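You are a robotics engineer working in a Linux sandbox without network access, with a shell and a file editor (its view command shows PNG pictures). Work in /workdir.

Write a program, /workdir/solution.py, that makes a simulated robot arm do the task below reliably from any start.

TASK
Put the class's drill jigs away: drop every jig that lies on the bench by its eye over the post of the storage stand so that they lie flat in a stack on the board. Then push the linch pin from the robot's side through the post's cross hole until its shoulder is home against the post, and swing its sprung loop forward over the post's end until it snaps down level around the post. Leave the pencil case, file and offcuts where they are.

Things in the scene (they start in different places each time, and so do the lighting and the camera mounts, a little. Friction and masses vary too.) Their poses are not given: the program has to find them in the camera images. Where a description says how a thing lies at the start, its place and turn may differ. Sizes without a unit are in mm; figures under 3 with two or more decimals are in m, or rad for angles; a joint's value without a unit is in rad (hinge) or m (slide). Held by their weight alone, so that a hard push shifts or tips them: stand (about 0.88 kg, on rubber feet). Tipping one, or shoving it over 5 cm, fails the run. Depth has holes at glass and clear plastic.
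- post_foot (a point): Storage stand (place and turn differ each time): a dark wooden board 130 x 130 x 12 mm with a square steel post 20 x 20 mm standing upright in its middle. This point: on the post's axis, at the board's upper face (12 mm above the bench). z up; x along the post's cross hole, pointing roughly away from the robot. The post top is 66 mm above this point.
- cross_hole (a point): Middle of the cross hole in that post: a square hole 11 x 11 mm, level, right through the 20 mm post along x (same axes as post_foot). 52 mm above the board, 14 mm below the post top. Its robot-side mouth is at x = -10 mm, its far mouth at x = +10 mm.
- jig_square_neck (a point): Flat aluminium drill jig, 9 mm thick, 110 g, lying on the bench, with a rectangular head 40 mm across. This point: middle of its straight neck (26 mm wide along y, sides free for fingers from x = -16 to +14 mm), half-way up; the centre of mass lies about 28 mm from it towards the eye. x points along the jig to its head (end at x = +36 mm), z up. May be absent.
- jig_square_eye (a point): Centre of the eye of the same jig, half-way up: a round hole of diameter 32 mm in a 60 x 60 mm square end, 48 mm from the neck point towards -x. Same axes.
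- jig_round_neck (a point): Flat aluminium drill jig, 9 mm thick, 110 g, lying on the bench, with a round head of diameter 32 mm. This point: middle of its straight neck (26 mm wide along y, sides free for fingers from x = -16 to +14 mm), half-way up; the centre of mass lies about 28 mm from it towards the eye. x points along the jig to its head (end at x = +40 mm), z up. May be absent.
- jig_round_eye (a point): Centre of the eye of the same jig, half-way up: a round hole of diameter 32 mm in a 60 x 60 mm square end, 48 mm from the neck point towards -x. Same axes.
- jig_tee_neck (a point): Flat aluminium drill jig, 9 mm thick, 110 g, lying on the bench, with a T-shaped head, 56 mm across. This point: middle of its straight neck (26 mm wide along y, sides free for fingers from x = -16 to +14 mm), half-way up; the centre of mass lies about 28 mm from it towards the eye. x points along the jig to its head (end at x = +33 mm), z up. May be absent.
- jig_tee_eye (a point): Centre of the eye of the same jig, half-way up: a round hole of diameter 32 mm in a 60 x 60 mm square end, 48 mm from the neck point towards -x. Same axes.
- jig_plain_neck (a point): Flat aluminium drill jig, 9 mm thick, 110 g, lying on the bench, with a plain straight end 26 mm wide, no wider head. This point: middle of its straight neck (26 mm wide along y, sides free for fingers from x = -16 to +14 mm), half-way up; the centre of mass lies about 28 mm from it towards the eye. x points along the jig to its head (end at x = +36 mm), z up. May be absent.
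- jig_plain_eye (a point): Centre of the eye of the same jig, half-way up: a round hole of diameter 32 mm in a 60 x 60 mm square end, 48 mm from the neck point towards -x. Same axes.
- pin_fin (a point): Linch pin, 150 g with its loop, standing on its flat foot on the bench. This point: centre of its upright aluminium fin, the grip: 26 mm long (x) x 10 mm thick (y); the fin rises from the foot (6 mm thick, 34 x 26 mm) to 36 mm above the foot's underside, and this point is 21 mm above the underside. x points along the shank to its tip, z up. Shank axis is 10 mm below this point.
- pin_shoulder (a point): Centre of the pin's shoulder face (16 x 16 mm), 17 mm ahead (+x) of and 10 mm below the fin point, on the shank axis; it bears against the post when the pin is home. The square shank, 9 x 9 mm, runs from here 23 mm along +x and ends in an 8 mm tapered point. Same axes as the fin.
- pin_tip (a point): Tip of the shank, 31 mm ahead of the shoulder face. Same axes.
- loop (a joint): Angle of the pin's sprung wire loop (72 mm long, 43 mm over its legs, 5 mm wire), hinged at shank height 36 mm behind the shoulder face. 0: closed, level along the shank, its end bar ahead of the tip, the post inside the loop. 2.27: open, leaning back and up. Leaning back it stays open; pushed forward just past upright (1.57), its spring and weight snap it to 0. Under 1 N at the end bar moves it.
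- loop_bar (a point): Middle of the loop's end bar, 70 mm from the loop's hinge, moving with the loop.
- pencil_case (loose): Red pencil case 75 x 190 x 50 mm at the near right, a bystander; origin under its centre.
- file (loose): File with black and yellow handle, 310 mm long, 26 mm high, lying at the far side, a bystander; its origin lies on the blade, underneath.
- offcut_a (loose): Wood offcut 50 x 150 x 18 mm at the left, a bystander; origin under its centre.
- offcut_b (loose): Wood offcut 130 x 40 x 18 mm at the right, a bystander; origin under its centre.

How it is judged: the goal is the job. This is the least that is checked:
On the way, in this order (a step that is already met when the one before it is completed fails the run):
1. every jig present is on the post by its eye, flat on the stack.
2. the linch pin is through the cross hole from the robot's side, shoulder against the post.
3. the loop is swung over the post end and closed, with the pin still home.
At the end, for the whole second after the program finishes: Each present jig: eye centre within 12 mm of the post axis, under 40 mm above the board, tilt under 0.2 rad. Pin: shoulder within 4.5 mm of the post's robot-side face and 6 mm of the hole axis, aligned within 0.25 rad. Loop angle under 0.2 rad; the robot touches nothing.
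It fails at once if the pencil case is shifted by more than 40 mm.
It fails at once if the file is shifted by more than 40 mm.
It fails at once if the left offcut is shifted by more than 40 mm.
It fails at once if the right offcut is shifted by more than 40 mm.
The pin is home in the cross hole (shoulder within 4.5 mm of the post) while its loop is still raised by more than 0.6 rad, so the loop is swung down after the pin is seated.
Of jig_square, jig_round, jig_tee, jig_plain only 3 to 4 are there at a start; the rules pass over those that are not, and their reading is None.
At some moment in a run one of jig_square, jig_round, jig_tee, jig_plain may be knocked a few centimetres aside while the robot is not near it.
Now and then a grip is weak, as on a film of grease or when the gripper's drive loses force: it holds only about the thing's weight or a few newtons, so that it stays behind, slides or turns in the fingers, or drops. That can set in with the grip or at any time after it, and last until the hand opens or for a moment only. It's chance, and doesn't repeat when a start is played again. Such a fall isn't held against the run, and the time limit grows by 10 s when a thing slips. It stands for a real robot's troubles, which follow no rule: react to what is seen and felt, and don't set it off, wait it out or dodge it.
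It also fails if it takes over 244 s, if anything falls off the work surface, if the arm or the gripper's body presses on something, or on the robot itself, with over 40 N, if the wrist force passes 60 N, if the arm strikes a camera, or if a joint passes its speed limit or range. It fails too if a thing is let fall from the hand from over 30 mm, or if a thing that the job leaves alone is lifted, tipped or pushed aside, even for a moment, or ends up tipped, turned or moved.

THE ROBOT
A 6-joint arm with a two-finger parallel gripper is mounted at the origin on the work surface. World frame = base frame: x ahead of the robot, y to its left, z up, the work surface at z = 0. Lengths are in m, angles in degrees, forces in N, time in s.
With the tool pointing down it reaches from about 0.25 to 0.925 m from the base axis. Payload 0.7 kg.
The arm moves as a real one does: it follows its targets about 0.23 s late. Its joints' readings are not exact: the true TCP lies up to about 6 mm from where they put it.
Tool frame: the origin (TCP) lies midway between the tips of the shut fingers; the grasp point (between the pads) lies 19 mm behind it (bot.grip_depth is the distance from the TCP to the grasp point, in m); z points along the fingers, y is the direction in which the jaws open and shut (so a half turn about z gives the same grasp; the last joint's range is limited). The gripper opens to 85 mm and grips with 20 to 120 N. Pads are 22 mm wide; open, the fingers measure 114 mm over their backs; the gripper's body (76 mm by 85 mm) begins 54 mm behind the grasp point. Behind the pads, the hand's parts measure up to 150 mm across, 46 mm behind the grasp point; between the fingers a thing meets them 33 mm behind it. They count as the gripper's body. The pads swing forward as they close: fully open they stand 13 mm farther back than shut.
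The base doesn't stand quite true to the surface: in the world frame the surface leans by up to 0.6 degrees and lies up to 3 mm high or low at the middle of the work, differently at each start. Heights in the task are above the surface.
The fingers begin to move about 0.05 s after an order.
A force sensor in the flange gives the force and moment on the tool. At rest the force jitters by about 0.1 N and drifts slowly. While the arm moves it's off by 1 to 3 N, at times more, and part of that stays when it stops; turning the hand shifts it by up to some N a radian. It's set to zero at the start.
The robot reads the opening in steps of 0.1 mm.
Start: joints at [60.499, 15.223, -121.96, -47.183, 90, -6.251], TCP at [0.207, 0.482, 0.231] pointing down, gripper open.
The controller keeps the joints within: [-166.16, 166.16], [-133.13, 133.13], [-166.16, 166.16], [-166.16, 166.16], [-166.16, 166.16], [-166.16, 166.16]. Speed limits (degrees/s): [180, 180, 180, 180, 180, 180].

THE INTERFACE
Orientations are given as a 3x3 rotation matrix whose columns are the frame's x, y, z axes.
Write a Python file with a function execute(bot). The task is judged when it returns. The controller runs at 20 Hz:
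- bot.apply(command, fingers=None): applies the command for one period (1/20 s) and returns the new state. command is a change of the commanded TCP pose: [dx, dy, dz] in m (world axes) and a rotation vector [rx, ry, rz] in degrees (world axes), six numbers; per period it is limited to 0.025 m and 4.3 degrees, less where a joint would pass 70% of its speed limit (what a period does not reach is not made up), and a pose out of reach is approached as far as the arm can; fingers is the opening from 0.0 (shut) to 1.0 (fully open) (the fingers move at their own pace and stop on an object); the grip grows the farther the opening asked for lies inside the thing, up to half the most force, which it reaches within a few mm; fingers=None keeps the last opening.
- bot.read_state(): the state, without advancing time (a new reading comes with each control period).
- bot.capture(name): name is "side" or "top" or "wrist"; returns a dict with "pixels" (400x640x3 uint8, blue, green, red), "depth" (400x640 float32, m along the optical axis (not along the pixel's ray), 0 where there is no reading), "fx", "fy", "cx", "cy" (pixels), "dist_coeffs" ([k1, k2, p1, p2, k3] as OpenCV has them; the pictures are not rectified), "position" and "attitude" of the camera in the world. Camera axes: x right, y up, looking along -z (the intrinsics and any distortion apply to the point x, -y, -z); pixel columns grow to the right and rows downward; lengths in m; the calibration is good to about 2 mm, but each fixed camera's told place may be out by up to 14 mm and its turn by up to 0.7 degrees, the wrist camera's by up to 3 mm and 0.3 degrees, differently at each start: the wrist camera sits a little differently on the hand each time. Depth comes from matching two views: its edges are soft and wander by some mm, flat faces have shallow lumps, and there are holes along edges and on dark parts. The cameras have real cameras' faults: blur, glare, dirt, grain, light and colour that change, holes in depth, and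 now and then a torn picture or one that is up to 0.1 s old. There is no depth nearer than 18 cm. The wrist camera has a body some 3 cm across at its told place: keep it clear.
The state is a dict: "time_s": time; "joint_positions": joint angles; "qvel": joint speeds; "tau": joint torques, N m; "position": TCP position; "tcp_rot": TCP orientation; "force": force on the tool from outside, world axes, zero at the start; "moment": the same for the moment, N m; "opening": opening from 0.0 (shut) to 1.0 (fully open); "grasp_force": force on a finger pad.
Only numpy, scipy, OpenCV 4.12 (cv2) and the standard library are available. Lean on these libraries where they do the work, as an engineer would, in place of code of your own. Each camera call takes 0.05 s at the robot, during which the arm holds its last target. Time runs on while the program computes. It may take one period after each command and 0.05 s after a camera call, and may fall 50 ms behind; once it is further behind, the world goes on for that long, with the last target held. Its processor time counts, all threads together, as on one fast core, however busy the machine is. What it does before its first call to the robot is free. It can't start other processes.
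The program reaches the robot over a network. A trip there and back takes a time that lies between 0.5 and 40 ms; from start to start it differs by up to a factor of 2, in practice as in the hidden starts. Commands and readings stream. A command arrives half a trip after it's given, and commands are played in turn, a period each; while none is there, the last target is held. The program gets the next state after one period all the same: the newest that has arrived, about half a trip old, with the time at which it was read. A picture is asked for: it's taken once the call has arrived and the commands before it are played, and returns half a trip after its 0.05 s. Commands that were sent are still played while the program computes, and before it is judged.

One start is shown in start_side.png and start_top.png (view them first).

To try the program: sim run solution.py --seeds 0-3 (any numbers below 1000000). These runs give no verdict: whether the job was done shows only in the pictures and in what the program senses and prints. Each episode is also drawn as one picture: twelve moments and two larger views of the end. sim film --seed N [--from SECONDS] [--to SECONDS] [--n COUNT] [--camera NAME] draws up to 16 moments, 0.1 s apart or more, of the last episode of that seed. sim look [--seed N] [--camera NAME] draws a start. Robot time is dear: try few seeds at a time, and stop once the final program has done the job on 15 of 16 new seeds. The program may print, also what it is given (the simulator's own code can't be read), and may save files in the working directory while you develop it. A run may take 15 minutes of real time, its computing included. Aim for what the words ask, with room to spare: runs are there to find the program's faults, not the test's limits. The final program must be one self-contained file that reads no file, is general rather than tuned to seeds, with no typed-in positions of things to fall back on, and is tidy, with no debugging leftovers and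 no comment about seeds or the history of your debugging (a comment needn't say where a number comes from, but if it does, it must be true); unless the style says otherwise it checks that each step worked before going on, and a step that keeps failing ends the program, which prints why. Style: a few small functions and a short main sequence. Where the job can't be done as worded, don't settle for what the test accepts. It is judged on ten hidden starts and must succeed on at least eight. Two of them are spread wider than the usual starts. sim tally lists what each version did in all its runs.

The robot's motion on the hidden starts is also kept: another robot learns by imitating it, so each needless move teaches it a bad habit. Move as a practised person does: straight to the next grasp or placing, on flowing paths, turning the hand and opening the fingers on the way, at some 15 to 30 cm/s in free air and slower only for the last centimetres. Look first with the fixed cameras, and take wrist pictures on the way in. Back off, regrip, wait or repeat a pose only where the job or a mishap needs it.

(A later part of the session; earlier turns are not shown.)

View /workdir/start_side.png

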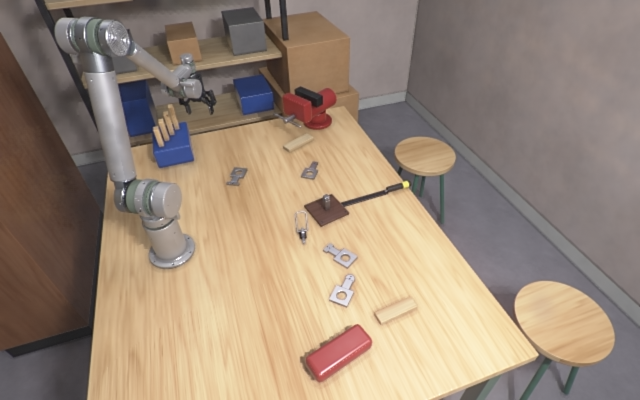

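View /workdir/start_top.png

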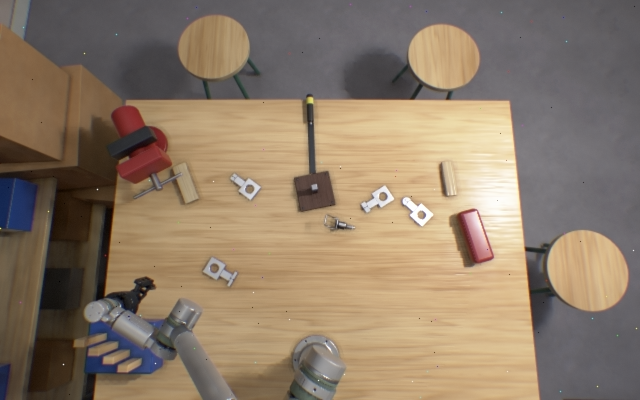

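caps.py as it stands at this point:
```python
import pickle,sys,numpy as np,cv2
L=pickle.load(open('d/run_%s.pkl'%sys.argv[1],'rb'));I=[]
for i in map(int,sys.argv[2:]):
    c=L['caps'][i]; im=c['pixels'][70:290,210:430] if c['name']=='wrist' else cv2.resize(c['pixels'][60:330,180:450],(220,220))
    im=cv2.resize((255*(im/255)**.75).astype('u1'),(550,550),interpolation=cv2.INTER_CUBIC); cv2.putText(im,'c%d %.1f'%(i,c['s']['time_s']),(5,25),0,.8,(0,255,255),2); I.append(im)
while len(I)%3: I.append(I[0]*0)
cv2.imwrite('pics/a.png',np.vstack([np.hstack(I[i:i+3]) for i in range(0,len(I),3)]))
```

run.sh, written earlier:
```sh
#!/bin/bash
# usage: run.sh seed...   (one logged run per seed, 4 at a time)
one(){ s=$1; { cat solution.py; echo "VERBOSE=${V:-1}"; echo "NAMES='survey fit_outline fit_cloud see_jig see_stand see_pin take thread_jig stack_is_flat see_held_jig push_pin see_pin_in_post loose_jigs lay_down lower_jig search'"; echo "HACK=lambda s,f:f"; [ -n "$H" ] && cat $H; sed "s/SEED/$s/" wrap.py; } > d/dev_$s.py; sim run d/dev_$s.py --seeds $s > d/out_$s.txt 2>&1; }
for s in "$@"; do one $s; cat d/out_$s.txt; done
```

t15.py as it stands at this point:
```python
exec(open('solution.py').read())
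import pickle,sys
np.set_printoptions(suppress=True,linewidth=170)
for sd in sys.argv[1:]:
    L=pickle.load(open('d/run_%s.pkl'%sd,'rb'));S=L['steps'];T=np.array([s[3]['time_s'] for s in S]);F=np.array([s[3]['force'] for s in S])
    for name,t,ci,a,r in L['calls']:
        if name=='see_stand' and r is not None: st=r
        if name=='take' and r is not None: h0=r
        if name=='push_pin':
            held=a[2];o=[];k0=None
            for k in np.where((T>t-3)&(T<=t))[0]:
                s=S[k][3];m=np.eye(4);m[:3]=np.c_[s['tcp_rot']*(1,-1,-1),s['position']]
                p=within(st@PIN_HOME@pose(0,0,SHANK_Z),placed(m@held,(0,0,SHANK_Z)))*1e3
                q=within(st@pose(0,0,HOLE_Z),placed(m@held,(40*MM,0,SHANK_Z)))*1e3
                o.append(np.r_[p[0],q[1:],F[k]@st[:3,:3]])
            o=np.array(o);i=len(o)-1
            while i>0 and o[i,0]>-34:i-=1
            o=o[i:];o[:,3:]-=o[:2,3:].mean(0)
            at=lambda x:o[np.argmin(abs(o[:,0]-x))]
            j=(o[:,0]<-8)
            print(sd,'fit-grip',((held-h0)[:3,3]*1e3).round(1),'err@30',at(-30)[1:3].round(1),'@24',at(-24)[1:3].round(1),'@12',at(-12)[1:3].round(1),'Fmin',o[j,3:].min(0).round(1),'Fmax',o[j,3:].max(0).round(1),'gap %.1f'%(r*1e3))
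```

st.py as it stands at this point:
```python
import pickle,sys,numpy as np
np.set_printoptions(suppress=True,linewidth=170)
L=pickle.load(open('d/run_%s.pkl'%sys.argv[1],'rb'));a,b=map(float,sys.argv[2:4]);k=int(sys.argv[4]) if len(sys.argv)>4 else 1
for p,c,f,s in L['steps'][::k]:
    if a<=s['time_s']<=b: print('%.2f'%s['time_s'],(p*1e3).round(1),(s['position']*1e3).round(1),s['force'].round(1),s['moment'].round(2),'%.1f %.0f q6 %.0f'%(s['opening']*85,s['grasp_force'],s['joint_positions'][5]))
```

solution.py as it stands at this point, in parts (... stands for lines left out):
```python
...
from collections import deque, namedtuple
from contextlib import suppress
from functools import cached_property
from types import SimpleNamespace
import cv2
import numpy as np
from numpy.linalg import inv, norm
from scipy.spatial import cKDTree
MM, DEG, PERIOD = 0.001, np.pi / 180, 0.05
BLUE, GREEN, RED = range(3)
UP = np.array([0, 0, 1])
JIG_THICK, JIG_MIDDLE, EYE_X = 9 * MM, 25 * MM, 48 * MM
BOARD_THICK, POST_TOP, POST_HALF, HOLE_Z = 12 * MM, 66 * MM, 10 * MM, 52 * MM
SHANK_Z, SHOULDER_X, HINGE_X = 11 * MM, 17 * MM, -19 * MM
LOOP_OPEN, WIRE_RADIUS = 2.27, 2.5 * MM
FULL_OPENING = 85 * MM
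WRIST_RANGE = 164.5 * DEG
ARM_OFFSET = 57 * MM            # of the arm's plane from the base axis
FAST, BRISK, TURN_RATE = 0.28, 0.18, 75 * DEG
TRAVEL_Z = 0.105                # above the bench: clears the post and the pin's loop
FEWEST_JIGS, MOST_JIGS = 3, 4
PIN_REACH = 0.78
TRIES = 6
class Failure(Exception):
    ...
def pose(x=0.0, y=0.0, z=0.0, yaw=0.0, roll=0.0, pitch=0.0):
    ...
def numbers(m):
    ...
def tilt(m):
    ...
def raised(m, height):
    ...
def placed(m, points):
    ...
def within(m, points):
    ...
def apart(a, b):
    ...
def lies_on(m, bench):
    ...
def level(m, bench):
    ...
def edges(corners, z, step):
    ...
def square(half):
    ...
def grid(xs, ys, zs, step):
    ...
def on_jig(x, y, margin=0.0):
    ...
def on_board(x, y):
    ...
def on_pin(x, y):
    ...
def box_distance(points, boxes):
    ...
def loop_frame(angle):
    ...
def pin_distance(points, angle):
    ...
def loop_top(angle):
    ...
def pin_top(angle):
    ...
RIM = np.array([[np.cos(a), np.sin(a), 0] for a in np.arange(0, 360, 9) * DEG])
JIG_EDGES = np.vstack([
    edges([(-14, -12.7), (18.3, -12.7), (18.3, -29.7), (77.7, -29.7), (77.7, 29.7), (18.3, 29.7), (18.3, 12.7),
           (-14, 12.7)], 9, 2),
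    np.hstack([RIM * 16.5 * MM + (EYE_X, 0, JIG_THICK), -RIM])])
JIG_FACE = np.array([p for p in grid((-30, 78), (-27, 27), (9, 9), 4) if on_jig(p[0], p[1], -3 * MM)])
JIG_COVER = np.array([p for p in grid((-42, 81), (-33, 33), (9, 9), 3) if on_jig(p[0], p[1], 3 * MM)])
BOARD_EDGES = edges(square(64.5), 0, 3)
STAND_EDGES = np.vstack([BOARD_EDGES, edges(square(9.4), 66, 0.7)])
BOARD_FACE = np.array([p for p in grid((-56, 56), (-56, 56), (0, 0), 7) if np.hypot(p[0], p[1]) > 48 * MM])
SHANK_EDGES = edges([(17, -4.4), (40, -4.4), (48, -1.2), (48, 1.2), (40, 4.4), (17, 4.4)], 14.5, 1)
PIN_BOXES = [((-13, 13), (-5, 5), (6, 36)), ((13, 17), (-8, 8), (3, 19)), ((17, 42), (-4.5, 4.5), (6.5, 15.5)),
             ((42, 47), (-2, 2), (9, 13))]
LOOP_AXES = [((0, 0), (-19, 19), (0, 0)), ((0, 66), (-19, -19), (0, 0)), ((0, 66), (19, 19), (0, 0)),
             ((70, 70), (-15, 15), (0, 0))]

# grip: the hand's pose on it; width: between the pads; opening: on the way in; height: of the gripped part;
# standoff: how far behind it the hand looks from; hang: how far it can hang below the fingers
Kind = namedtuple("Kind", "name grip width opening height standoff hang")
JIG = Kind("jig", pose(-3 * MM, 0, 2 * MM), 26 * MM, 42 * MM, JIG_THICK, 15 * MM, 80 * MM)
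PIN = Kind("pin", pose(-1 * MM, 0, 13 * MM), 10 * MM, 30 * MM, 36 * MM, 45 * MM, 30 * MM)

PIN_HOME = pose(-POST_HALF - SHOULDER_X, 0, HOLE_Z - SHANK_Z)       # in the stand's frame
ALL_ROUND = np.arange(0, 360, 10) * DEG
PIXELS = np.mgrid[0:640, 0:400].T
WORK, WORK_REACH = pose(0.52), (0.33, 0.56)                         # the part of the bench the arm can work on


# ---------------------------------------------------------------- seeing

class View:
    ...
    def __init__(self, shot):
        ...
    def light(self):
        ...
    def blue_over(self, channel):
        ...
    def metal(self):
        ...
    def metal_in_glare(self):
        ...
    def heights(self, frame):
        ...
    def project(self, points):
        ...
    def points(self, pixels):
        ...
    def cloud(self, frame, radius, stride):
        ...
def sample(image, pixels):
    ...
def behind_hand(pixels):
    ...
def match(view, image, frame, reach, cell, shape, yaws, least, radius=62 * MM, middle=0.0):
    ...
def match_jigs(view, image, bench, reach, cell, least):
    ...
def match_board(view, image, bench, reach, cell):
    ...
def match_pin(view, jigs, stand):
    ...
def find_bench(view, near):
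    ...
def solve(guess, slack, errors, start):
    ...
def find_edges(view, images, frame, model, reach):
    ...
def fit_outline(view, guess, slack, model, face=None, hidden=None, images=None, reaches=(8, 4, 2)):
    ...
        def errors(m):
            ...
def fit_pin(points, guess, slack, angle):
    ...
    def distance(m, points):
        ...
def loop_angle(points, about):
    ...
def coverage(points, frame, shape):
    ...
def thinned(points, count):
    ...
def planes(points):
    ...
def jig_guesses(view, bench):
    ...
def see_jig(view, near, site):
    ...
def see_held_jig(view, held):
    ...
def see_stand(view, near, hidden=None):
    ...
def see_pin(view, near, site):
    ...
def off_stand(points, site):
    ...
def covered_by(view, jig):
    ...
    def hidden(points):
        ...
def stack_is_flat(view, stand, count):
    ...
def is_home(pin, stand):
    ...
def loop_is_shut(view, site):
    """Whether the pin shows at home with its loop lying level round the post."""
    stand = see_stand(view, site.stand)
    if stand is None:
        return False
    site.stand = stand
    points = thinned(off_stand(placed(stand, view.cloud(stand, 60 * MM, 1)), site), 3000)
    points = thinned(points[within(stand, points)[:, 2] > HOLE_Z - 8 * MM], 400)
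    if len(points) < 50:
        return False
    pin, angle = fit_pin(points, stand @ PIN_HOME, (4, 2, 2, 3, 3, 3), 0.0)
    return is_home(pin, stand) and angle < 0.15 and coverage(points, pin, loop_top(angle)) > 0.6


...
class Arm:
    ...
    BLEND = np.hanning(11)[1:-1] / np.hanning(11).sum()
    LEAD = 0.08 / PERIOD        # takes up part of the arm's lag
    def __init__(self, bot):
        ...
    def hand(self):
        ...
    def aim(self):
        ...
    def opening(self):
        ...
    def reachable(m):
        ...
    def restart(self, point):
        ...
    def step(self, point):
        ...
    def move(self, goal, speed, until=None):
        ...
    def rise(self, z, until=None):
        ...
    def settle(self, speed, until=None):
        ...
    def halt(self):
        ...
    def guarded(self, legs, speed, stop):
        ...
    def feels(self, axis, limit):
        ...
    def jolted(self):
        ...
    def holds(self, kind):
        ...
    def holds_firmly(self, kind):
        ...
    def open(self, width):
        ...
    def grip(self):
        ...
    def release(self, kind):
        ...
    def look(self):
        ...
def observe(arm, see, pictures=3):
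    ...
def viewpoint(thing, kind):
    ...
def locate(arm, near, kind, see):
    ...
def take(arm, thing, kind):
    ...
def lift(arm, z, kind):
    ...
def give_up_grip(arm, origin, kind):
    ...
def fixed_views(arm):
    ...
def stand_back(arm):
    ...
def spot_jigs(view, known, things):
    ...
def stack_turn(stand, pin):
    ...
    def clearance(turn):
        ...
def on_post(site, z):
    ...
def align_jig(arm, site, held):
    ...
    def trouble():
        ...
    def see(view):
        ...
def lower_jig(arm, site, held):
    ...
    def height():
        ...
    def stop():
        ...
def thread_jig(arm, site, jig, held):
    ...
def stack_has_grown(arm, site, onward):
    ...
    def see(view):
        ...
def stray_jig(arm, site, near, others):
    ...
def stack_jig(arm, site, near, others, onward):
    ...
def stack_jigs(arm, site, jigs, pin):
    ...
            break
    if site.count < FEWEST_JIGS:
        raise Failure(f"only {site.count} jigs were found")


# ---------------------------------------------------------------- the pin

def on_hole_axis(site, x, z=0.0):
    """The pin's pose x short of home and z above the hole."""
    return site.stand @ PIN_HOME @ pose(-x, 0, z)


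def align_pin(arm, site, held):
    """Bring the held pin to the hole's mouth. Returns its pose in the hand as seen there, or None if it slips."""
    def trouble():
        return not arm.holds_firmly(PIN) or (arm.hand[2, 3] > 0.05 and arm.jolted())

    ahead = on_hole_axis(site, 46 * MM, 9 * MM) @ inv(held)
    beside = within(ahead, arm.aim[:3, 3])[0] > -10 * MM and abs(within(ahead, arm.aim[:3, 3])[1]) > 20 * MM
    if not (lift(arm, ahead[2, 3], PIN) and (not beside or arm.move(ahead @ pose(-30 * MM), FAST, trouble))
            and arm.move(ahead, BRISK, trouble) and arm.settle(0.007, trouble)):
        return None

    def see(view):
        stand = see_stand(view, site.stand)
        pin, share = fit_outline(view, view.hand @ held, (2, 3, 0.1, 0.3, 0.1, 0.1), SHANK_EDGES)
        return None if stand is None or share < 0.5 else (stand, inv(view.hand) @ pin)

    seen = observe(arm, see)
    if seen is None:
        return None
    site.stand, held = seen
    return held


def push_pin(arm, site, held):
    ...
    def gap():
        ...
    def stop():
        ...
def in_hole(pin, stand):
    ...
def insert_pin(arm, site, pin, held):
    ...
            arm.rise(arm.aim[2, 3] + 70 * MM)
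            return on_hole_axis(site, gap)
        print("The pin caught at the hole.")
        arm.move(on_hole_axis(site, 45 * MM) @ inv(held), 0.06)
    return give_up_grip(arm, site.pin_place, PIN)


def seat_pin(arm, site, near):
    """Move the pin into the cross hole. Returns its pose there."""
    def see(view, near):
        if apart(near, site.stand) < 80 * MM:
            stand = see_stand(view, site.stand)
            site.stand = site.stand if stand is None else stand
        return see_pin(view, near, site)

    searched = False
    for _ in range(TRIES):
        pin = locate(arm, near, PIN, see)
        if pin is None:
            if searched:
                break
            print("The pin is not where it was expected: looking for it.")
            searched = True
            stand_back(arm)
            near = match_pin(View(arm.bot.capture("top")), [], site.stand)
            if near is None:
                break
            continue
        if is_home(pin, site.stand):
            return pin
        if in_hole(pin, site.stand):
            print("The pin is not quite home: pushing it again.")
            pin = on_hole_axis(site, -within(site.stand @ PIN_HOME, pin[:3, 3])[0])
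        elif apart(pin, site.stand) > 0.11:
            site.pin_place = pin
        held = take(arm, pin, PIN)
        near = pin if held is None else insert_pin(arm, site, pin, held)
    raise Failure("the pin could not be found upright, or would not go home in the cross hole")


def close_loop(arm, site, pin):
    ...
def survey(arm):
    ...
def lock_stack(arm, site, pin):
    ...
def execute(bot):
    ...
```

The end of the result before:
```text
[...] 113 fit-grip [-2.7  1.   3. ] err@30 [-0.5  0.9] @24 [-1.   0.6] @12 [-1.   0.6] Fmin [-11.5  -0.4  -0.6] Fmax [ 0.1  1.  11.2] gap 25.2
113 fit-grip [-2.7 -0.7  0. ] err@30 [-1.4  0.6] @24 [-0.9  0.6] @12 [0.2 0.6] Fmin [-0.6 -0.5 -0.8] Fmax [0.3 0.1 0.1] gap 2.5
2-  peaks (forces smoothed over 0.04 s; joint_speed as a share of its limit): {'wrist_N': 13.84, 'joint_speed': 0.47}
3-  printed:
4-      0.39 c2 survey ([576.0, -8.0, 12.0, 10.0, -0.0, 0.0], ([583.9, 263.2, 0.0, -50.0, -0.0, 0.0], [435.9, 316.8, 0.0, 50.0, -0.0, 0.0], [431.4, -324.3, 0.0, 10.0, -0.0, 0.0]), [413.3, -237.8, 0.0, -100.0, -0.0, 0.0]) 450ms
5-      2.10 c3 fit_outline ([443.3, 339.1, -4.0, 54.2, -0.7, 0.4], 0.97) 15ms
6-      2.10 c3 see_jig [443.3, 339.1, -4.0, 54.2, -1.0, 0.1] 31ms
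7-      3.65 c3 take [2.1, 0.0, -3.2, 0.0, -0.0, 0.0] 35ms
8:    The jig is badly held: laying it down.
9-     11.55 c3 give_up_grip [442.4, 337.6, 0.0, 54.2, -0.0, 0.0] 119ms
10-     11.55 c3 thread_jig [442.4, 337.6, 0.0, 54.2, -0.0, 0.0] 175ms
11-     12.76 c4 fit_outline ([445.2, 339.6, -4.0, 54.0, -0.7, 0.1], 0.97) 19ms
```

```bash
cd /workdir && cat >> t15.py <<'E'
            if abs(held[2,3]-h0[2,3])>.002 or sd=='5' and r>.02:
                o[:,0]-=(held-h0)[0,3]*1e3;o[:,2]-=(held-h0)[2,3]*1e3;o[:,1]-=(held-h0)[1,3]*1e3
                print(o.round(1))
E
python3 t15.py 113 | head -70; python3 st.py 109 3.4 6 2; python3 - <<E
import pickle,cv2,numpy as np
L=pickle.load(open('d/run_113.pkl','rb'));I=[]
for i in (13,18,22):
    c=L['caps'][i];I.append(cv2.resize(c['pixels'][110:290,250:390],None,fx=4,fy=4,interpolation=cv2.INTER_CUBIC))
cv2.imwrite('pics/a.png',np.hstack(I))
E
```

View /workdir/pics/a.png

```text
113 fit-grip [1.5 1.2 0. ] err@30 [-0.2  1. ] @24 [-0.6  0.7] @12 [-0.9 -0.6] Fmin [-5.9 -0.7 -0.5] Fmax [0.6 3.7 1. ] gap 19.4
113 fit-grip [ 0.1  0.9 -0. ] err@30 [-0.3  0.9] @24 [-0.7  0.7] @12 [-0.9 -0.7] Fmin [-7.3 -0.3 -0.5] Fmax [0.1 2.  2.6] gap 21.4
113 fit-grip [-2.2  1.3 -3. ] err@30 [-0.7  0.6] @24 [-1.  -0.6] @12 [-1.  -0.6] Fmin [-6.2 -0.1 -1.5] Fmax [0.3 1.8 0.8] gap 24.4
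[[-31.9  -1.7   3.5   0.   -0.1   0. ]
 [-30.6  -1.8   3.6  -0.    0.1  -0. ]
 [-29.4  -1.9   3.6   0.3   0.1   0.2]
 [-28.1  -2.    3.6  -0.    0.4  -0.1]
 [-27.   -2.1   3.6  -0.    0.4  -0.2]
 [-25.9  -2.2   3.4  -0.3   0.6  -0.7]
 [-24.9  -2.2   3.2  -1.1   0.4  -1. ]
 [-23.9  -2.2   2.9  -1.4   0.9  -1.5]
 [-23.1  -2.2   2.6  -6.2   1.8   0.8]
 [-22.1  -2.3   2.4  -6.    1.3   0.7]]
113 fit-grip [-0.5  0.9  3. ] err@30 [0.1 1. ] @24 [-0.5  0.9] @12 [-0.6  0.5] Fmin [-11.4  -0.4  -0.2] Fmax [ 0.1  0.7 10.5] gap 22.3
[[-34.2  -0.4  -1.5  -0.1   0.3   0.2]
 [-33.   -0.5  -1.7   0.1  -0.3  -0.2]
 [-31.9  -0.6  -1.9  -0.4  -0.3   0.4]
 [-30.7  -0.7  -2.   -0.3   0.1   0.2]
 [-29.6  -0.8  -2.   -0.3  -0.4   0.3]
 [-28.4  -0.9  -2.1  -0.4  -0.1   0. ]
 [-27.2  -1.   -2.2  -0.7   0.3  -0.2]
 [-26.   -1.1  -2.2  -0.4  -0.2   0.2]
 [-24.7  -1.2  -2.2  -1.4  -0.1   1.4]
 [-23.4  -1.3  -2.1  -2.5   0.    4. ]
 [-22.7  -1.4  -2.4 -11.    0.7  10.1]
 [-21.8  -1.5  -2.5 -11.4   0.5  10.5]]
113 fit-grip [ 0.3  0.9 -0. ] err@30 [-0.5  0.9] @24 [-1.   0.7] @12 [-1.1 -0.4] Fmin [-6.4 -0.5 -0.2] Fmax [0.  2.2 1.2] gap 22.5
113 fit-grip [-2.8  1.3 -3. ] err@30 [-0.5  0.6] @24 [-1.1 -0.6] @12 [-1.1 -0.6] Fmin [-6.2 -0.5 -1.7] Fmax [0.1 0.5 0.7] gap 24.4
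[[-31.3  -1.5   3.6  -0.1   0.1  -0. ]
 [-30.   -1.6   3.6   0.1  -0.1   0. ]
 [-28.7  -1.8   3.6   0.1  -0.2   0. ]
 [-27.6  -1.8   3.6  -0.3  -0.5  -0.6]
 [-26.6  -1.9   3.4  -0.6  -0.5  -0.5]
 [-25.6  -2.    3.2  -1.2  -0.   -0.8]
 [-24.5  -2.1   2.9  -1.4  -0.5  -1.7]
 [-23.5  -2.2   2.7  -2.8  -0.   -1.6]
 [-22.8  -2.3   2.4  -6.2   0.1   0.7]
 [-21.5  -2.4   2.4  -5.4   0.5  -0.2]]
113 fit-grip [-2.7  1.   3. ] err@30 [-0.5  0.9] @24 [-1.   0.6] @12 [-1.   0.6] Fmin [-11.5  -0.4  -0.6] Fmax [ 0.1  1.  11.2] gap 25.2
[[-32.1  -1.   -1.7  -0.1   0.2   0.1]
 [-30.9  -1.1  -1.9   0.1  -0.2  -0.1]
 [-29.8  -1.3  -2.    0.   -0.3  -0.6]
 [-28.6  -1.4  -2.1  -0.1  -0.4   0. ]
 [-27.4  -1.5  -2.1  -0.1  -0.3   0.1]
 [-26.2  -1.6  -2.2  -0.1  -0.4   0.5]
 [-25.   -1.8  -2.1  -1.1   0.2   2.3]
 [-23.7  -1.9  -1.9  -2.9   0.3   4.9]
 [-23.3  -1.9  -2.3 -11.5   0.8  11.2]
 [-22.5  -2.   -2.4 -10.5   1.   10.5]]
113 fit-grip [-2.7 -0.7  0. ] err@30 [-1.4  0.6] @24 [-0.9  0.6] @12 [0.2 0.6] Fmin [-0.6 -0.5 -0.8] Fmax [0.3 0.1 0.1] gap 2.5
3.40 [441.5 336.7  -2. ] [441.9 336.4  -0.9] [0.1 0.1 0.4] [ 0.03 -0.    0.01] 42.0 0 q6 -22
3.50 [441.5 336.7  -2. ] [441.8 336.8  -1.2] [ 0.2 -0.1  0.2] [ 0.03 -0.    0.01] 37.3 0 q6 -22
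3.60 [441.5 336.7  -2. ] [442.1 337.2  -0.8] [-0.4 -0.   7.1] [-0.03  0.08 -0.01] 23.5 62 q6 -22
3.70 [441.5 336.7  -1.5] [442.3 337.3  -0.7] [-0.  -0.2  1.8] [-0.03  0.02  0.  ] 23.5 60 q6 -22
3.80 [441.5 336.7   4.1] [442.3 337.3  -0.7] [ 0.  -0.1  1.9] [-0.03 -0.   -0.01] 23.5 60 q6 -22
3.90 [441.5 336.7  18.4] [442.2 337.2  -0.8] [1.1 1.1 4.3] [ 0.15 -0.21  0.  ] 23.5 60 q6 -22
4.00 [441.5 336.7  37.9] [440.9 336.5   2.3] [ 0.2 -0.3 -1.9] [-0.02  0.04 -0.  ] 23.5 60 q6 -22
4.10 [441.5 336.7  56.9] [442.2 337.3  15.3] [-0.1 -0.4 -1.3] [-0.01  0.02  0.  ] 23.5 60 q6 -22
4.20 [441.5 336.7  74.7] [443.3 337.9  32.6] [-0.2  0.2 -1.3] [0.   0.01 0.02] 23.5 60 q6 -22
4.30 [441.7 336.   92.1] [443.1 337.8  50.4] [ 0.6 -0.6 -0.8] [-0.02 -0.01 -0.02] 23.5 60 q6 -22
4.40 [443.7 327.5 104.1] [441.8 337.   67.6] [-0.1 -0.4 -1.6] [-0.    0.01 -0.01] 23.5 60 q6 -22
4.50 [449.  305.6 107.2] [440.4 336.   83.7] [-2.1  1.4 -1.5] [0.04 0.07 0.01] 23.5 60 q6 -22
4.60 [456.2 275.8 104.9] [444.2 330.4  97.7] [ 0.4  1.8 -0.1] [ 0.14  0.03 -0.  ] 23.5 60 q6 -22
4.70 [463.1 247.  103.3] [449.4 311.9 103.8] [-1.   1.8 -0.4] [0.06 0.03 0.01] 23.5 60 q6 -22
4.80 [469.7 219.8 102.8] [455.  286.1 103.9] [ 0.4  1.7 -0.9] [-0.01  0.03 -0.  ] 23.5 60 q6 -22
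4.90 [476.2 192.6 102.2] [461.8 258.9 103.3] [ 0.   1.4 -0.9] [ 0.02  0.03 -0.01] 23.5 60 q6 -21
5.00 [482.8 165.4 101.7] [468.6 231.6 102.7] [ 0.7  1.6 -0.2] [-0.01  0.01 -0.02] 23.5 60 q6 -21
5.10 [489.3 138.2 101.2] [475.4 204.4 102.2] [ 0.3  0.9 -0.2] [ 0.02  0.03 -0.  ] 23.5 60 q6 -21
5.20 [495.9 111.1 100.7] [482.1 177.2 101.7] [ 0.5  2.1 -0.3] [-0.01  0.02  0.  ] 23.5 60 q6 -20
5.30 [502.5  83.9 100.2] [488.8 150.1 101.2] [ 0.1  0.5 -1.4] [ 0.    0.03 -0.  ] 23.5 60 q6 -20
5.40 [509.   56.7  99.7] [495.5 123.  101.1] [-0.4  1.  -0.3] [ 0.02  0.02 -0.02] 23.5 60 q6 -20
5.50 [515.6  29.5  99.1] [501.8  95.7 101.4] [ 0.7  1.4 -0.6] [ 0.02 -0.   -0.01] 23.5 60 q6 -20
5.60 [522.    3.   98.6] [506.7  68.6 101.5] [ 0.1  1.4 -0.4] [ 0.01  0.05 -0.01] 23.5 60 q6 -19
5.70 [526.5 -15.6  98.3] [513.8  41.6 102. ] [ 0.3  0.7 -1.2] [-0.    0.02 -0.02] 23.5 60 q6 -19
5.80 [527.7 -21.   98.2] [519.8  16.6 101.6] [ 1.   0.6 -0.6] [-0.05  0.03 -0.01] 23.5 60 q6 -19
5.90 [527.1 -18.4  98.2] [524.   -2.  101.2] [ 1.3  0.3 -0.9] [-0.05  0.02 -0.02] 23.5 60 q6 -18
6.00 [526.7 -16.7  98.2] [526.  -11.4 100.6] [ 1.1  0.1 -1. ] [-0.09  0.02 -0.02] 23.5 59 q6 -18
```

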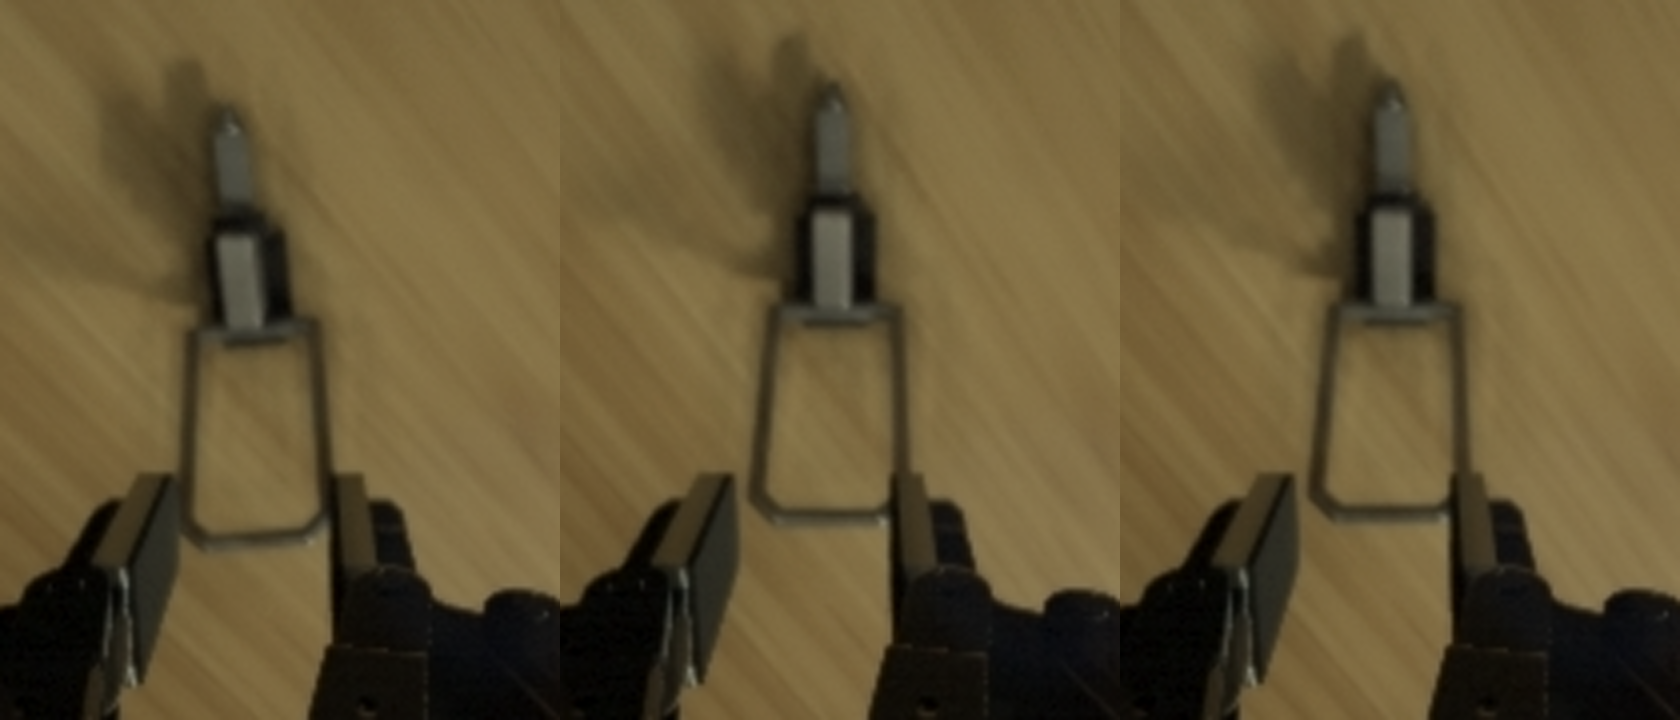

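```bash
cd /workdir && python3 st.py 109 6 7.6 2; python3 caps.py 109 3 4; python3 - <<'E'
exec(open('ed.py').read())
cut('def on_hole_axis(', 'def seat_pin(', '''def on_hole_axis(site, x, y=0.0, z=0.0):
    """The pin's pose x short of home, y beside the hole and z above it."""
    return site.stand @ PIN_HOME @ pose(-x, y, z)


def align_pin(arm, site, held):
    """Bring the held pin to the hole's mouth, with a last look at the stand. Returns False if it slips."""
    def trouble():
        return not arm.holds_firmly(PIN) or (arm.hand[2, 3] > 0.05 and arm.jolted())

    ahead = on_hole_axis(site, 46 * MM, z=9 * MM) @ inv(held)
    beside = within(ahead, arm.aim[:3, 3])[0] > -10 * MM and abs(within(ahead, arm.aim[:3, 3])[1]) > 20 * MM
    if not (lift(arm, ahead[2, 3], PIN) and (not beside or arm.move(ahead @ pose(-30 * MM), FAST, trouble))
            and arm.move(ahead, BRISK, trouble) and arm.settle(0.007, trouble)):
        return False
    update_stand(site, observe(arm, lambda view: see_stand(view, site.stand)))
    return arm.move(on_hole_axis(site, 40 * MM) @ inv(held), 0.04, trouble)


def push_pin(arm, site, held):
    """Push the held pin along the hole until it is stopped, steering out the arm's sideways play on the way in.
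    Returns how far it is from home, and the force (y, z) with which the hole's rim last pushed its point aside."""
    def place():
        return within(site.stand @ PIN_HOME, (arm.hand @ held)[:3, 3])

    def legs():
        steer = 0.0
        for x in PUSH_STEPS[PUSH_STEPS < -place()[0]]:
            if 18 * MM < x < 36 * MM:
                steer -= 0.12 * np.clip(place()[1], -MM, MM)
            yield on_hole_axis(site, x, steer) @ inv(held), 0.1

    def stop():
        forces.append((arm.state["force"] - rest) @ site.stand[:3, :3])
        return forces[-1][0] < -4 or not arm.holds(PIN)

    rest, forces = np.mean(arm.forces, 0), [np.zeros(3)]
    arm.guarded(legs(), 0.003, stop)
    return -place()[0], np.sum(forces[-5:-1], 0)[1:]


def in_hole(pin, stand):
    x, y, z = within(stand @ PIN_HOME, pin[:3, 3])
    return x > -24 * MM and np.hypot(y, z) < 15 * MM


def insert_pin(arm, site, pin, held):
    """Put the held pin through the post and let go. Returns about where it is."""
    started = in_hole(pin, site.stand)
    for attempt in range(3):
        if (attempt or not started) and not align_pin(arm, site, held):
            break
        gap, aside = push_pin(arm, site, held)
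        if gap < 12 * MM or not arm.holds(PIN):
            arm.release(PIN)
            arm.rise(arm.aim[2, 3] + 70 * MM)
            return on_hole_axis(site, gap)
        print("The pin caught at the hole.")
        arm.move(on_hole_axis(site, 45 * MM) @ inv(held), 0.06)
        give = np.clip(0.4 * norm(aside), 1, 2) * MM * aside / (norm(aside) + 1e-9)
        held = held @ pose(0, *-give)
    return give_up_grip(arm, site.pin_place, PIN)


''')
rep('''            stand = see_stand(view, site.stand)
            site.stand = site.stand if stand is None else stand
''','''            update_stand(site, see_stand(view, site.stand))
''')
rep('''def align_pin(''','''def update_stand(site, stand):
    if stand is not None:
        site.stand = stand


def align_pin(''')
cut('SHANK_EDGES =','PIN_BOXES =','')
rep('''ALL_ROUND =''','''PUSH_STEPS = np.r_[39:18:-1, 18:4:-2, 4:-3.3:-0.6] * MM             # short of home, one to a period
ALL_ROUND =''')
save()
E
sed -i "s/if name=='fit_outline' and len.*$/pass/" t14.py; sed -i "s/'gap %.1f'%(r\*1e3)/'gap %.1f'%(r[0]*1e3),r[1].round(1)/; s/ or sd=='5' and r>.02//" t15.py; sed -i "s/(r\*1e3,abs/(r[0]*1e3,abs/" t14.py
V=0 ./run.sh 113 101 110 | grep -v "c[0-9]* \(see_\|take\|lower\|thread\|stack_is\|is_home\)"; python3 t15.py 113 101 110
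```

```text
6.00 [526.7 -16.7  98.2] [526.  -11.4 100.6] [ 1.1  0.1 -1. ] [-0.09  0.02 -0.02] 23.5 59 q6 -18
6.10 [526.7 -16.7  98.2] [526.6 -14.3  99.8] [ 0.8  1.3 -0.6] [-0.01 -0.01 -0.01] 25.5 9 q6 -18
6.20 [526.5 -13.9  99.8] [526.4 -15.   99.2] [ 0.8  1.3 -1.1] [-0.01  0.02 -0.  ] 22.9 60 q6 -18
6.30 [525.8  -8.4  99.8] [526.5 -14.9  99.1] [ 0.6  1.4 -1. ] [-0.    0.03 -0.  ] 22.9 60 q6 -18
6.40 [523.9   5.8  99.8] [526.3 -14.8  99. ] [ 0.9  0.8 -1.2] [-0.06  0.03 -0.  ] 22.9 60 q6 -18
6.50 [521.4  25.1  99.7] [526.4  -9.7  99. ] [ 0.4  1.1 -0.6] [-0.06  0.02 -0.02] 22.9 60 q6 -18
6.60 [518.9  43.8  99.7] [525.9   3.   98.7] [1.3 0.4 0.1] [-0.03  0.   -0.03] 22.9 60 q6 -18
6.70 [516.6  61.4  99.6] [523.3  20.5  98.7] [ 0.9  0.9 -0.6] [ 0.02  0.04 -0.02] 22.9 60 q6 -18
6.80 [514.3  79.   99.6] [521.   38.6  98.9] [ 1.4  1.1 -0.9] [-0.    0.01 -0.03] 22.9 60 q6 -18
6.90 [511.9  96.7  99.5] [518.7  56.4  98.9] [ 0.8  1.1 -0.7] [ 0.01  0.01 -0.02] 22.9 60 q6 -18
7.00 [509.6 114.3  99.5] [516.4  74.1  98.9] [ 1.3  1.1 -0.6] [ 0.01  0.03 -0.04] 22.9 60 q6 -18
7.10 [507.3 131.9  99.4] [513.5  91.7  98.9] [ 0.7  0.4 -0.6] [ 0.01  0.03 -0.04] 22.9 60 q6 -18
7.20 [505.  149.5  99.4] [510.1 109.2  98.9] [-1.1  0.3 -1.1] [ 0.    0.01 -0.  ] 22.9 60 q6 -18
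7.30 [502.6 167.1  99.3] [507.  126.6  99.1] [-0.8  0.2 -1. ] [ 0.    0.03 -0.  ] 22.9 60 q6 -18
7.40 [500.3 184.7  99.3] [505.  144.2 100.2] [ 0.8 -0.  -0.5] [ 0.01  0.02 -0.02] 22.9 60 q6 -18
7.50 [498.  202.4  99.2] [503.  161.9 101.3] [ 0.3  0.8 -1. ] [-0.01  0.02 -0.03] 22.9 60 q6 -18
7.60 [495.7 220.   99.1] [500.8 179.5 101.5] [-0.3  1.2 -1.1] [-0.    0.02 -0.  ] 22.9 60 q6 -18
seed 113: ran (41.59 s, 0.37 s of it while the program computed)
  peaks (forces smoothed over 0.04 s; joint_speed as a share of its limit): {'wrist_N': 8.91, 'joint_speed': 0.53}
  printed:
      0.33 c2 survey ([572.0, 84.0, 12.0, 5.0, -0.0, 0.0], ([644.3, -287.4, 0.0, -100.0, -0.0, 0.0], [372.1, 364.8, 0.0, 130.0, -0.0, 0.0], [547.5, 331.4, 0.0, 160.0, -0.0, 0.0]), [421.4, 241.7, 0.0, 50.0, -0.0, 0.0]) 292ms
     35.77 c14 push_pin (0.00, .) 61ms
     36.32 c14 insert_pin [533.5, 75.0, 51.8, 5.4, -0.2, 0.7] 191ms
     40.22 c16 loop_is_shut True 83ms
    Done: 3 jigs stacked, pin home, loop shut.
seed 113 drawn, picture: /workdir/pics/film_52_113.png
1 run
seed 101: ran (48.18 s, 0.67 s of it while the program computed)
  peaks (forces smoothed over 0.04 s; joint_speed as a share of its limit): {'wrist_N': 12.97, 'joint_speed': 0.54}
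  printed:
      0.38 c2 survey ([596.0, -32.0, 12.0, 15.0, -0.0, 0.0], ([399.0, -400.0, 0.0, 0.0, -0.0, 0.0], [539.5, -300.6, 0.0, 160.0, -0.0, 0.0], [345.7, 283.5, 0.0, 150.0, -0.0, 0.0]), [470.3, 66.4, 0.0, 140.0, -0.0, 0.0]) 412ms
    The grip on the jig gave way at lift-off: gripping again.
    The grip on the jig gave way at lift-off: gripping again.
     42.25 c14 push_pin (-0.00, .) 64ms
     42.80 c14 insert_pin [573.1, -37.0, 48.3, 16.9, -0.2, 0.2] 212ms
     46.82 c16 loop_is_shut True 86ms
    Done: 3 jigs stacked, pin home, loop shut.
seed 101 drawn, picture: /workdir/pics/film_53_101.png
1 run
seed 110: ran (41.47 s, 0.54 s of it while the program computed)
  peaks (forces smoothed over 0.04 s; joint_speed as a share of its limit): {'wrist_N': 7.46, 'joint_speed': 0.56}
  printed:
      0.39 c2 survey ([568.0, 44.0, 12.0, -15.0, -0.0, 0.0], ([468.0, 225.0, 0.0, -90.0, -0.0, 0.0], [504.5, -336.6, 0.0, 20.0, -0.0, 0.0], [400.6, -379.5, 0.0, 110.0, -0.0, 0.0]), [503.7, -129.8, 0.0, -80.0, -0.0, 0.0]) 451ms
     35.61 c14 push_pin (-0.00, .) 57ms
     36.16 c14 insert_pin [565.6, 53.1, 50.8, -14.1, 0.1, 0.0] 192ms
     40.12 c16 loop_is_shut True 98ms
    Done: 3 jigs stacked, pin home, loop shut.
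seed 110 drawn, picture: /workdir/pics/film_54_110.png
1 run
113 fit-grip [0. 0. 0.] err@30 [-0.4  0.8] @24 [-0.7  0.6] @12 [-1.2  0.3] Fmin [-1.5 -0.4 -0.6] Fmax [0.3 5.4 0.3] gap 0.4 [-0.3 -1.9]
101 fit-grip [0. 0. 0.] err@30 [0.8 0.8] @24 [1.1 0.6] @12 [0.6 0.6] Fmin [-0.4 -0.6 -0.3] Fmax [0.6 0.  0.6] gap -1.4 [-1.9  0.9]
110 fit-grip [0. 0. 0.] err@30 [0.2 0.8] @24 [-1.   0.6] @12 [-1.   0.6] Fmin [-0.3 -0.3 -0.5] Fmax [0.8 0.6 0.4] gap -0.1 [-0.2  0.1]
```

```bash
cd /workdir && cat > t16.py <<'E'
exec(open('solution.py').read())
import pickle,sys
import numpy as np
np.set_printoptions(suppress=True,linewidth=170)
for sd in sys.argv[1:]:
    L=pickle.load(open('d/run_%s.pkl'%sd,'rb'));S=L['steps'];T=np.array([s[3]['time_s'] for s in S]);F=np.array([s[3]['force'] for s in S])
    for name,t,ci,a,r in L['calls']:
        if name=='see_stand' and r is not None: st=r
        if name=='push_pin':
            held=a[2];print(sd)
            for k in np.where((T>t-3.4)&(T<=t-.6))[0][::2]:
                s=S[k][3];m=np.eye(4);m[:3]=np.c_[s['tcp_rot']*(1,-1,-1),s['position']]
                c=m.copy();c[:3,3]=S[k][0]
                print(*[(within(st@PIN_HOME,(q@held)[:3,3])*1e3).round(1) for q in (c,m)],(F[k]@st[:3,:3]).round(1),np.round(s['joint_positions'][0],3), round(numbers(inv(st)@m)[3]/DEG,2))
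E
python3 t16.py 113 101 110
```

```text
113
[-62.6  46.7   8.8] [-76.9  88.8   8.2] [ 0.4 -0.8 -1.8] 12.113 24.15
[-56.5  29.9   8.9] [-70.6  72.1   8.7] [ 0.5 -0.8 -1.9] 10.031 19.38
[-50.6  13.5   8.9] [-64.3  55.3   9.3] [ 1.  -0.8 -1.9] 7.98 14.62
[-46.3   2.    8.9] [-57.9  38.6  10.1] [ 1.3 -1.  -1.1] 5.974 9.89
[-45.1  -1.3   9. ] [-51.9  23.1  11. ] [ 0.6 -1.9 -1.2] 4.149 5.55
[-45.5   0.3   9. ] [-47.6  11.6  11.7] [ 1.3 -2.8 -1.5] 2.818 2.39
[-45.9   1.3   9. ] [-45.9   5.4  11.2] [ 1.  -2.5 -1.4] 2.109 0.74
[-45.9   1.3   9. ] [-45.7   3.3  10.5] [ 1.4 -2.  -1.3] 1.864 0.18
[-45.9   1.3   9. ] [-45.8   2.6  10. ] [ 1.3 -2.2 -1.5] 1.789 0.01
[-45.6   1.2   8.6] [-45.8   2.1   9.6] [ 1.2 -2.1 -1.3] 1.726 -0.09
[-44.5   1.    6.9] [-45.7   1.9   9.5] [ 1.  -2.  -0.9] 1.698 -0.12
[-42.6   0.6   3.9] [-45.5   1.6   8.8] [ 0.8 -2.5 -0.8] 1.675 -0.15
[-40.4   0.1   1. ] [-45.    1.3   6.9] [ 1.  -2.4 -0.9] 1.648 -0.17
[-38.4  -0.   -0.3] [-43.3   0.9   4.5] [ 0.5 -2.5 -0.7] 1.616 -0.18
[-36.4  -0.1  -0.4] [-41.2   0.6   2.1] [ 0.9 -2.  -1.2] 1.589 -0.11
[-34.4  -0.1  -0. ] [-39.1   0.4   0.7] [ 0.5 -2.5 -1.8] 1.579 -0.06
[-32.4  -0.3   0. ] [-36.4   0.2   0.8] [ 0.5 -2.1 -1.2] 1.579 -0.04
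[-30.3  -0.4   0. ] [-34.    0.    1.1] [ 1.  -2.3 -1.3] 1.579 -0.03
[-28.4  -0.4   0. ] [-32.3  -0.1   0.9] [ 0.9 -2.3 -1.6] 1.578 -0.02
[-26.4  -0.4   0. ] [-30.5  -0.3   0.8] [ 1.2 -2.5 -1.4] 1.579 -0.02
[-24.4  -0.4   0. ] [-28.6  -0.4   0.7] [ 0.7 -2.6 -1.7] 1.578 -0.02
[-22.4  -0.3   0. ] [-26.6  -0.5   0.6] [ 0.7 -2.6 -1.4] 1.579 -0.02
[-20.4  -0.3   0. ] [-24.7  -0.7   0.6] [ 0.5 -2.2 -1.5] 1.578 -0.02
[-18.1  -0.2   0. ] [-22.7  -0.8   0.5] [ 0.9 -1.4 -1.9] 1.58 -0.02
[-15.   -0.1   0. ] [-20.8  -0.8   0.4] [ 0.3 -0.6 -1.7] 1.582 -0.02
[-11.   -0.1   0. ] [-18.6  -0.9   0.4] [-0.3  1.6 -1.7] 1.584 -0.04
[-6.9 -0.1  0. ] [-15.6  -1.    0.3] [-0.6  3.  -1.5] 1.585 -0.09
[-3.7 -0.1  0. ] [-11.9  -1.1   0.3] [-0.4  2.1 -1.6] 1.595 -0.11
101
[-48.2   1.6   9.4] [-49.5  22.3  12.2] [ 2.  -0.  -1.8] -9.692 18.44
[-47.5  -2.1   9.4] [-48.   14.2  12.3] [ 2.1 -1.1 -2.2] -10.42 11.27
[-47.3  -2.2   9.4] [-46.8   7.3  12.3] [ 2.5 -1.6 -1.6] -11.027 5.36
[-47.4  -1.3   9.4] [-46.    3.1  12.3] [ 2.7 -1.2 -1.4] -11.398 1.77
[-47.4  -1.2   9.4] [-45.9   1.4  12.1] [ 2.9 -0.9 -1.7] -11.556 0.31
[-47.4  -1.2   9.4] [-46.3   0.6  11.4] [ 2.8 -0.8 -1.5] -11.657 -0.16
[-47.4  -1.2   9.4] [-46.7  -0.1  10.7] [ 2.8 -0.6 -1.5] -11.737 -0.34
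[-47.1  -1.2   9. ] [-47.1  -0.7  10.2] [ 2.9 -0.7 -1.8] -11.819 -0.46
[-45.9  -1.    7.5] [-47.1  -0.9   9.9] [ 2.8 -0.6 -1.5] -11.843 -0.49
[-43.8  -0.7   4.9] [-46.8  -1.    9.4] [ 2.8 -0.9 -1.2] -11.844 -0.49
[-41.5  -0.3   2. ] [-46.1  -1.3   7.9] [ 2.8 -0.6 -1.1] -11.844 -0.49
[-39.4  -0.    0.1] [-45.   -1.8   5.4] [ 2.9 -1.  -1.3] -11.844 -0.49
[-37.4   0.1  -0.4] [-43.6  -2.4   2.7] [ 2.7 -1.2 -2. ] -11.828 -0.47
[-35.4   0.1  -0.2] [-41.2  -1.9   1.1] [ 2.4 -0.9 -1.5] -11.669 -0.31
[-33.4   0.3   0. ] [-38.4  -1.2   0.6] [ 2.5 -1.1 -1.8] -11.464 -0.17
[-31.3   0.5   0. ] [-35.4  -0.8   1. ] [ 2.8 -0.8 -1.7] -11.277 -0.09
[-29.4   0.8   0. ] [-33.4  -0.1   0.9] [ 2.2 -0.5 -1.6] -11.112 -0.04
[-27.4   1.    0. ] [-31.5   0.4   0.8] [ 2.3 -1.1 -1.5] -10.966 -0.01
[-25.4   1.    0. ] [-29.6   0.8   0.7] [ 2.6 -1.2 -1.4] -10.835 0.0
[-23.4   0.9   0. ] [-27.6   1.    0.6] [ 2.5 -1.1 -1.7] -10.717 0.0
[-21.4   0.7   0. ] [-25.7   1.1   0.6] [ 2.7 -1.2 -1.7] -10.613 0.01
[-19.3   0.5   0. ] [-23.7   1.1   0.6] [ 2.9 -1.  -1.7] -10.521 0.0
[-16.7   0.4   0. ] [-21.7   0.9   0.5] [ 2.6 -0.9 -1.3] -10.439 0.0
[-13.1   0.4   0. ] [-19.6   0.8   0.5] [ 2.3 -0.9 -1.5] -10.352 -0.0
[-8.9  0.4  0. ] [-16.9   0.7   0.5] [ 2.4 -0.8 -1.1] -10.238 -0.01
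[-5.1  0.4  0. ] [-13.5   0.6   0.5] [ 2.  -1.2 -1.2] -10.084 -0.0
[-2.7  0.4  0. ] [-9.7  0.6  0.5] [ 2.4 -1.2 -1.6] -9.909 0.0
[-1.5  0.4  0. ] [-6.3  0.6  0.5] [ 2.5 -1.2 -1.4] -9.748 0.01
110
[-68.2 -15.    9. ] [-43.7 -63.9   9.2] [-7.5 -1.6 -1.6] -6.383 -22.18
[-69.9  -0.9   9. ] [-52.9 -43.5   9.2] [-7.7 -1.4 -1.6] -3.934 -15.03
[-60.2   3.2   9. ] [-60.4 -24.7   9.1] [-6.6 -1.4 -1.6] -1.664 -8.48
[-47.7   1.3   9. ] [-64.1 -11.5   9.3] [-7.1 -1.1 -2.1] -0.103 -3.73
[-43.3   0.1   9. ] [-58.3  -4.7  11.2] [-7.  -1.6 -2. ] 0.48 -1.37
[-44.7   0.1   9. ] [-49.8  -2.   11.9] [-6.2 -1.8 -1.8] 0.524 -0.59
[-45.7   0.1   9. ] [-46.   -1.   11.1] [-6.2 -1.9 -1.7] 0.525 -0.33
[-45.7   0.1   9. ] [-45.3  -0.8  10.3] [-6.6 -2.  -1.1] 0.524 -0.25
[-45.7   0.1   8.9] [-45.6  -0.1   9.8] [-6.1 -2.2 -1.3] 0.607 -0.15
[-45.1   0.1   8. ] [-45.6   0.2   9.6] [-6.1 -2.2 -1.3] 0.645 -0.1
[-43.5   0.1   5.6] [-45.6   0.4   9.3] [-6.3 -2.3 -0.8] 0.661 -0.08
[-41.5   0.    2.4] [-45.3   0.4   8.1] [-6.4 -2.2 -0.6] 0.661 -0.05
[-39.4  -0.    0.1] [-44.5   0.7   5.7] [-6.3 -2.2 -1.1] 0.661 0.01
[-37.4  -0.   -0.5] [-42.6   1.1   3.3] [-6.  -1.8 -0.8] 0.661 0.08
[-35.4  -0.1  -0.2] [-40.8   1.6   1.3] [-6.3 -1.8 -1.1] 0.661 0.15
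[-33.4  -0.3   0. ] [-38.8   2.2   0.5] [-6.6 -1.9 -1.6] 0.661 0.22
[-31.3  -0.5   0. ] [-36.    2.6   1. ] [-6.2 -2.2 -1.5] 0.625 0.25
[-29.3  -0.8   0. ] [-33.8   1.8   1. ] [-6.6 -2.  -1.5] 0.488 0.18
[-27.4  -1.    0. ] [-31.8   0.9   0.9] [-6.6 -1.3 -1.9] 0.337 0.1
[-25.4  -1.3   0. ] [-29.8   0.1   0.7] [-6.4 -1.5 -1.7] 0.207 0.05
[-23.4  -1.4   0. ] [-27.8  -0.4   0.7] [-6.4 -1.9 -1.9] 0.098 0.02
[-21.4  -1.5   0. ] [-25.8  -0.8   0.6] [-6.4 -2.2 -1.6] 0.009 0.01
[-19.3  -1.4   0. ] [-23.8  -1.    0.6] [-5.9 -1.8 -1.5] -0.067 -0.0
[-16.7  -1.4   0. ] [-21.8  -1.1   0.5] [-6.4 -1.8 -1.3] -0.128 -0.0
[-13.1  -1.3   0. ] [-19.7  -1.1   0.5] [-6.5 -1.9 -1. ] -0.181 0.0
[-8.9 -1.4  0. ] [-17.   -1.    0.5] [-6.7 -1.6 -1.5] -0.243 0.0
[-5.1 -1.4  0. ] [-13.7  -1.    0.5] [-6.1 -1.9 -1.4] -0.325 0.0
[-2.7 -1.4  0. ] [-9.9 -1.   0.5] [-6.1 -2.1 -2. ] -0.419 0.0
```

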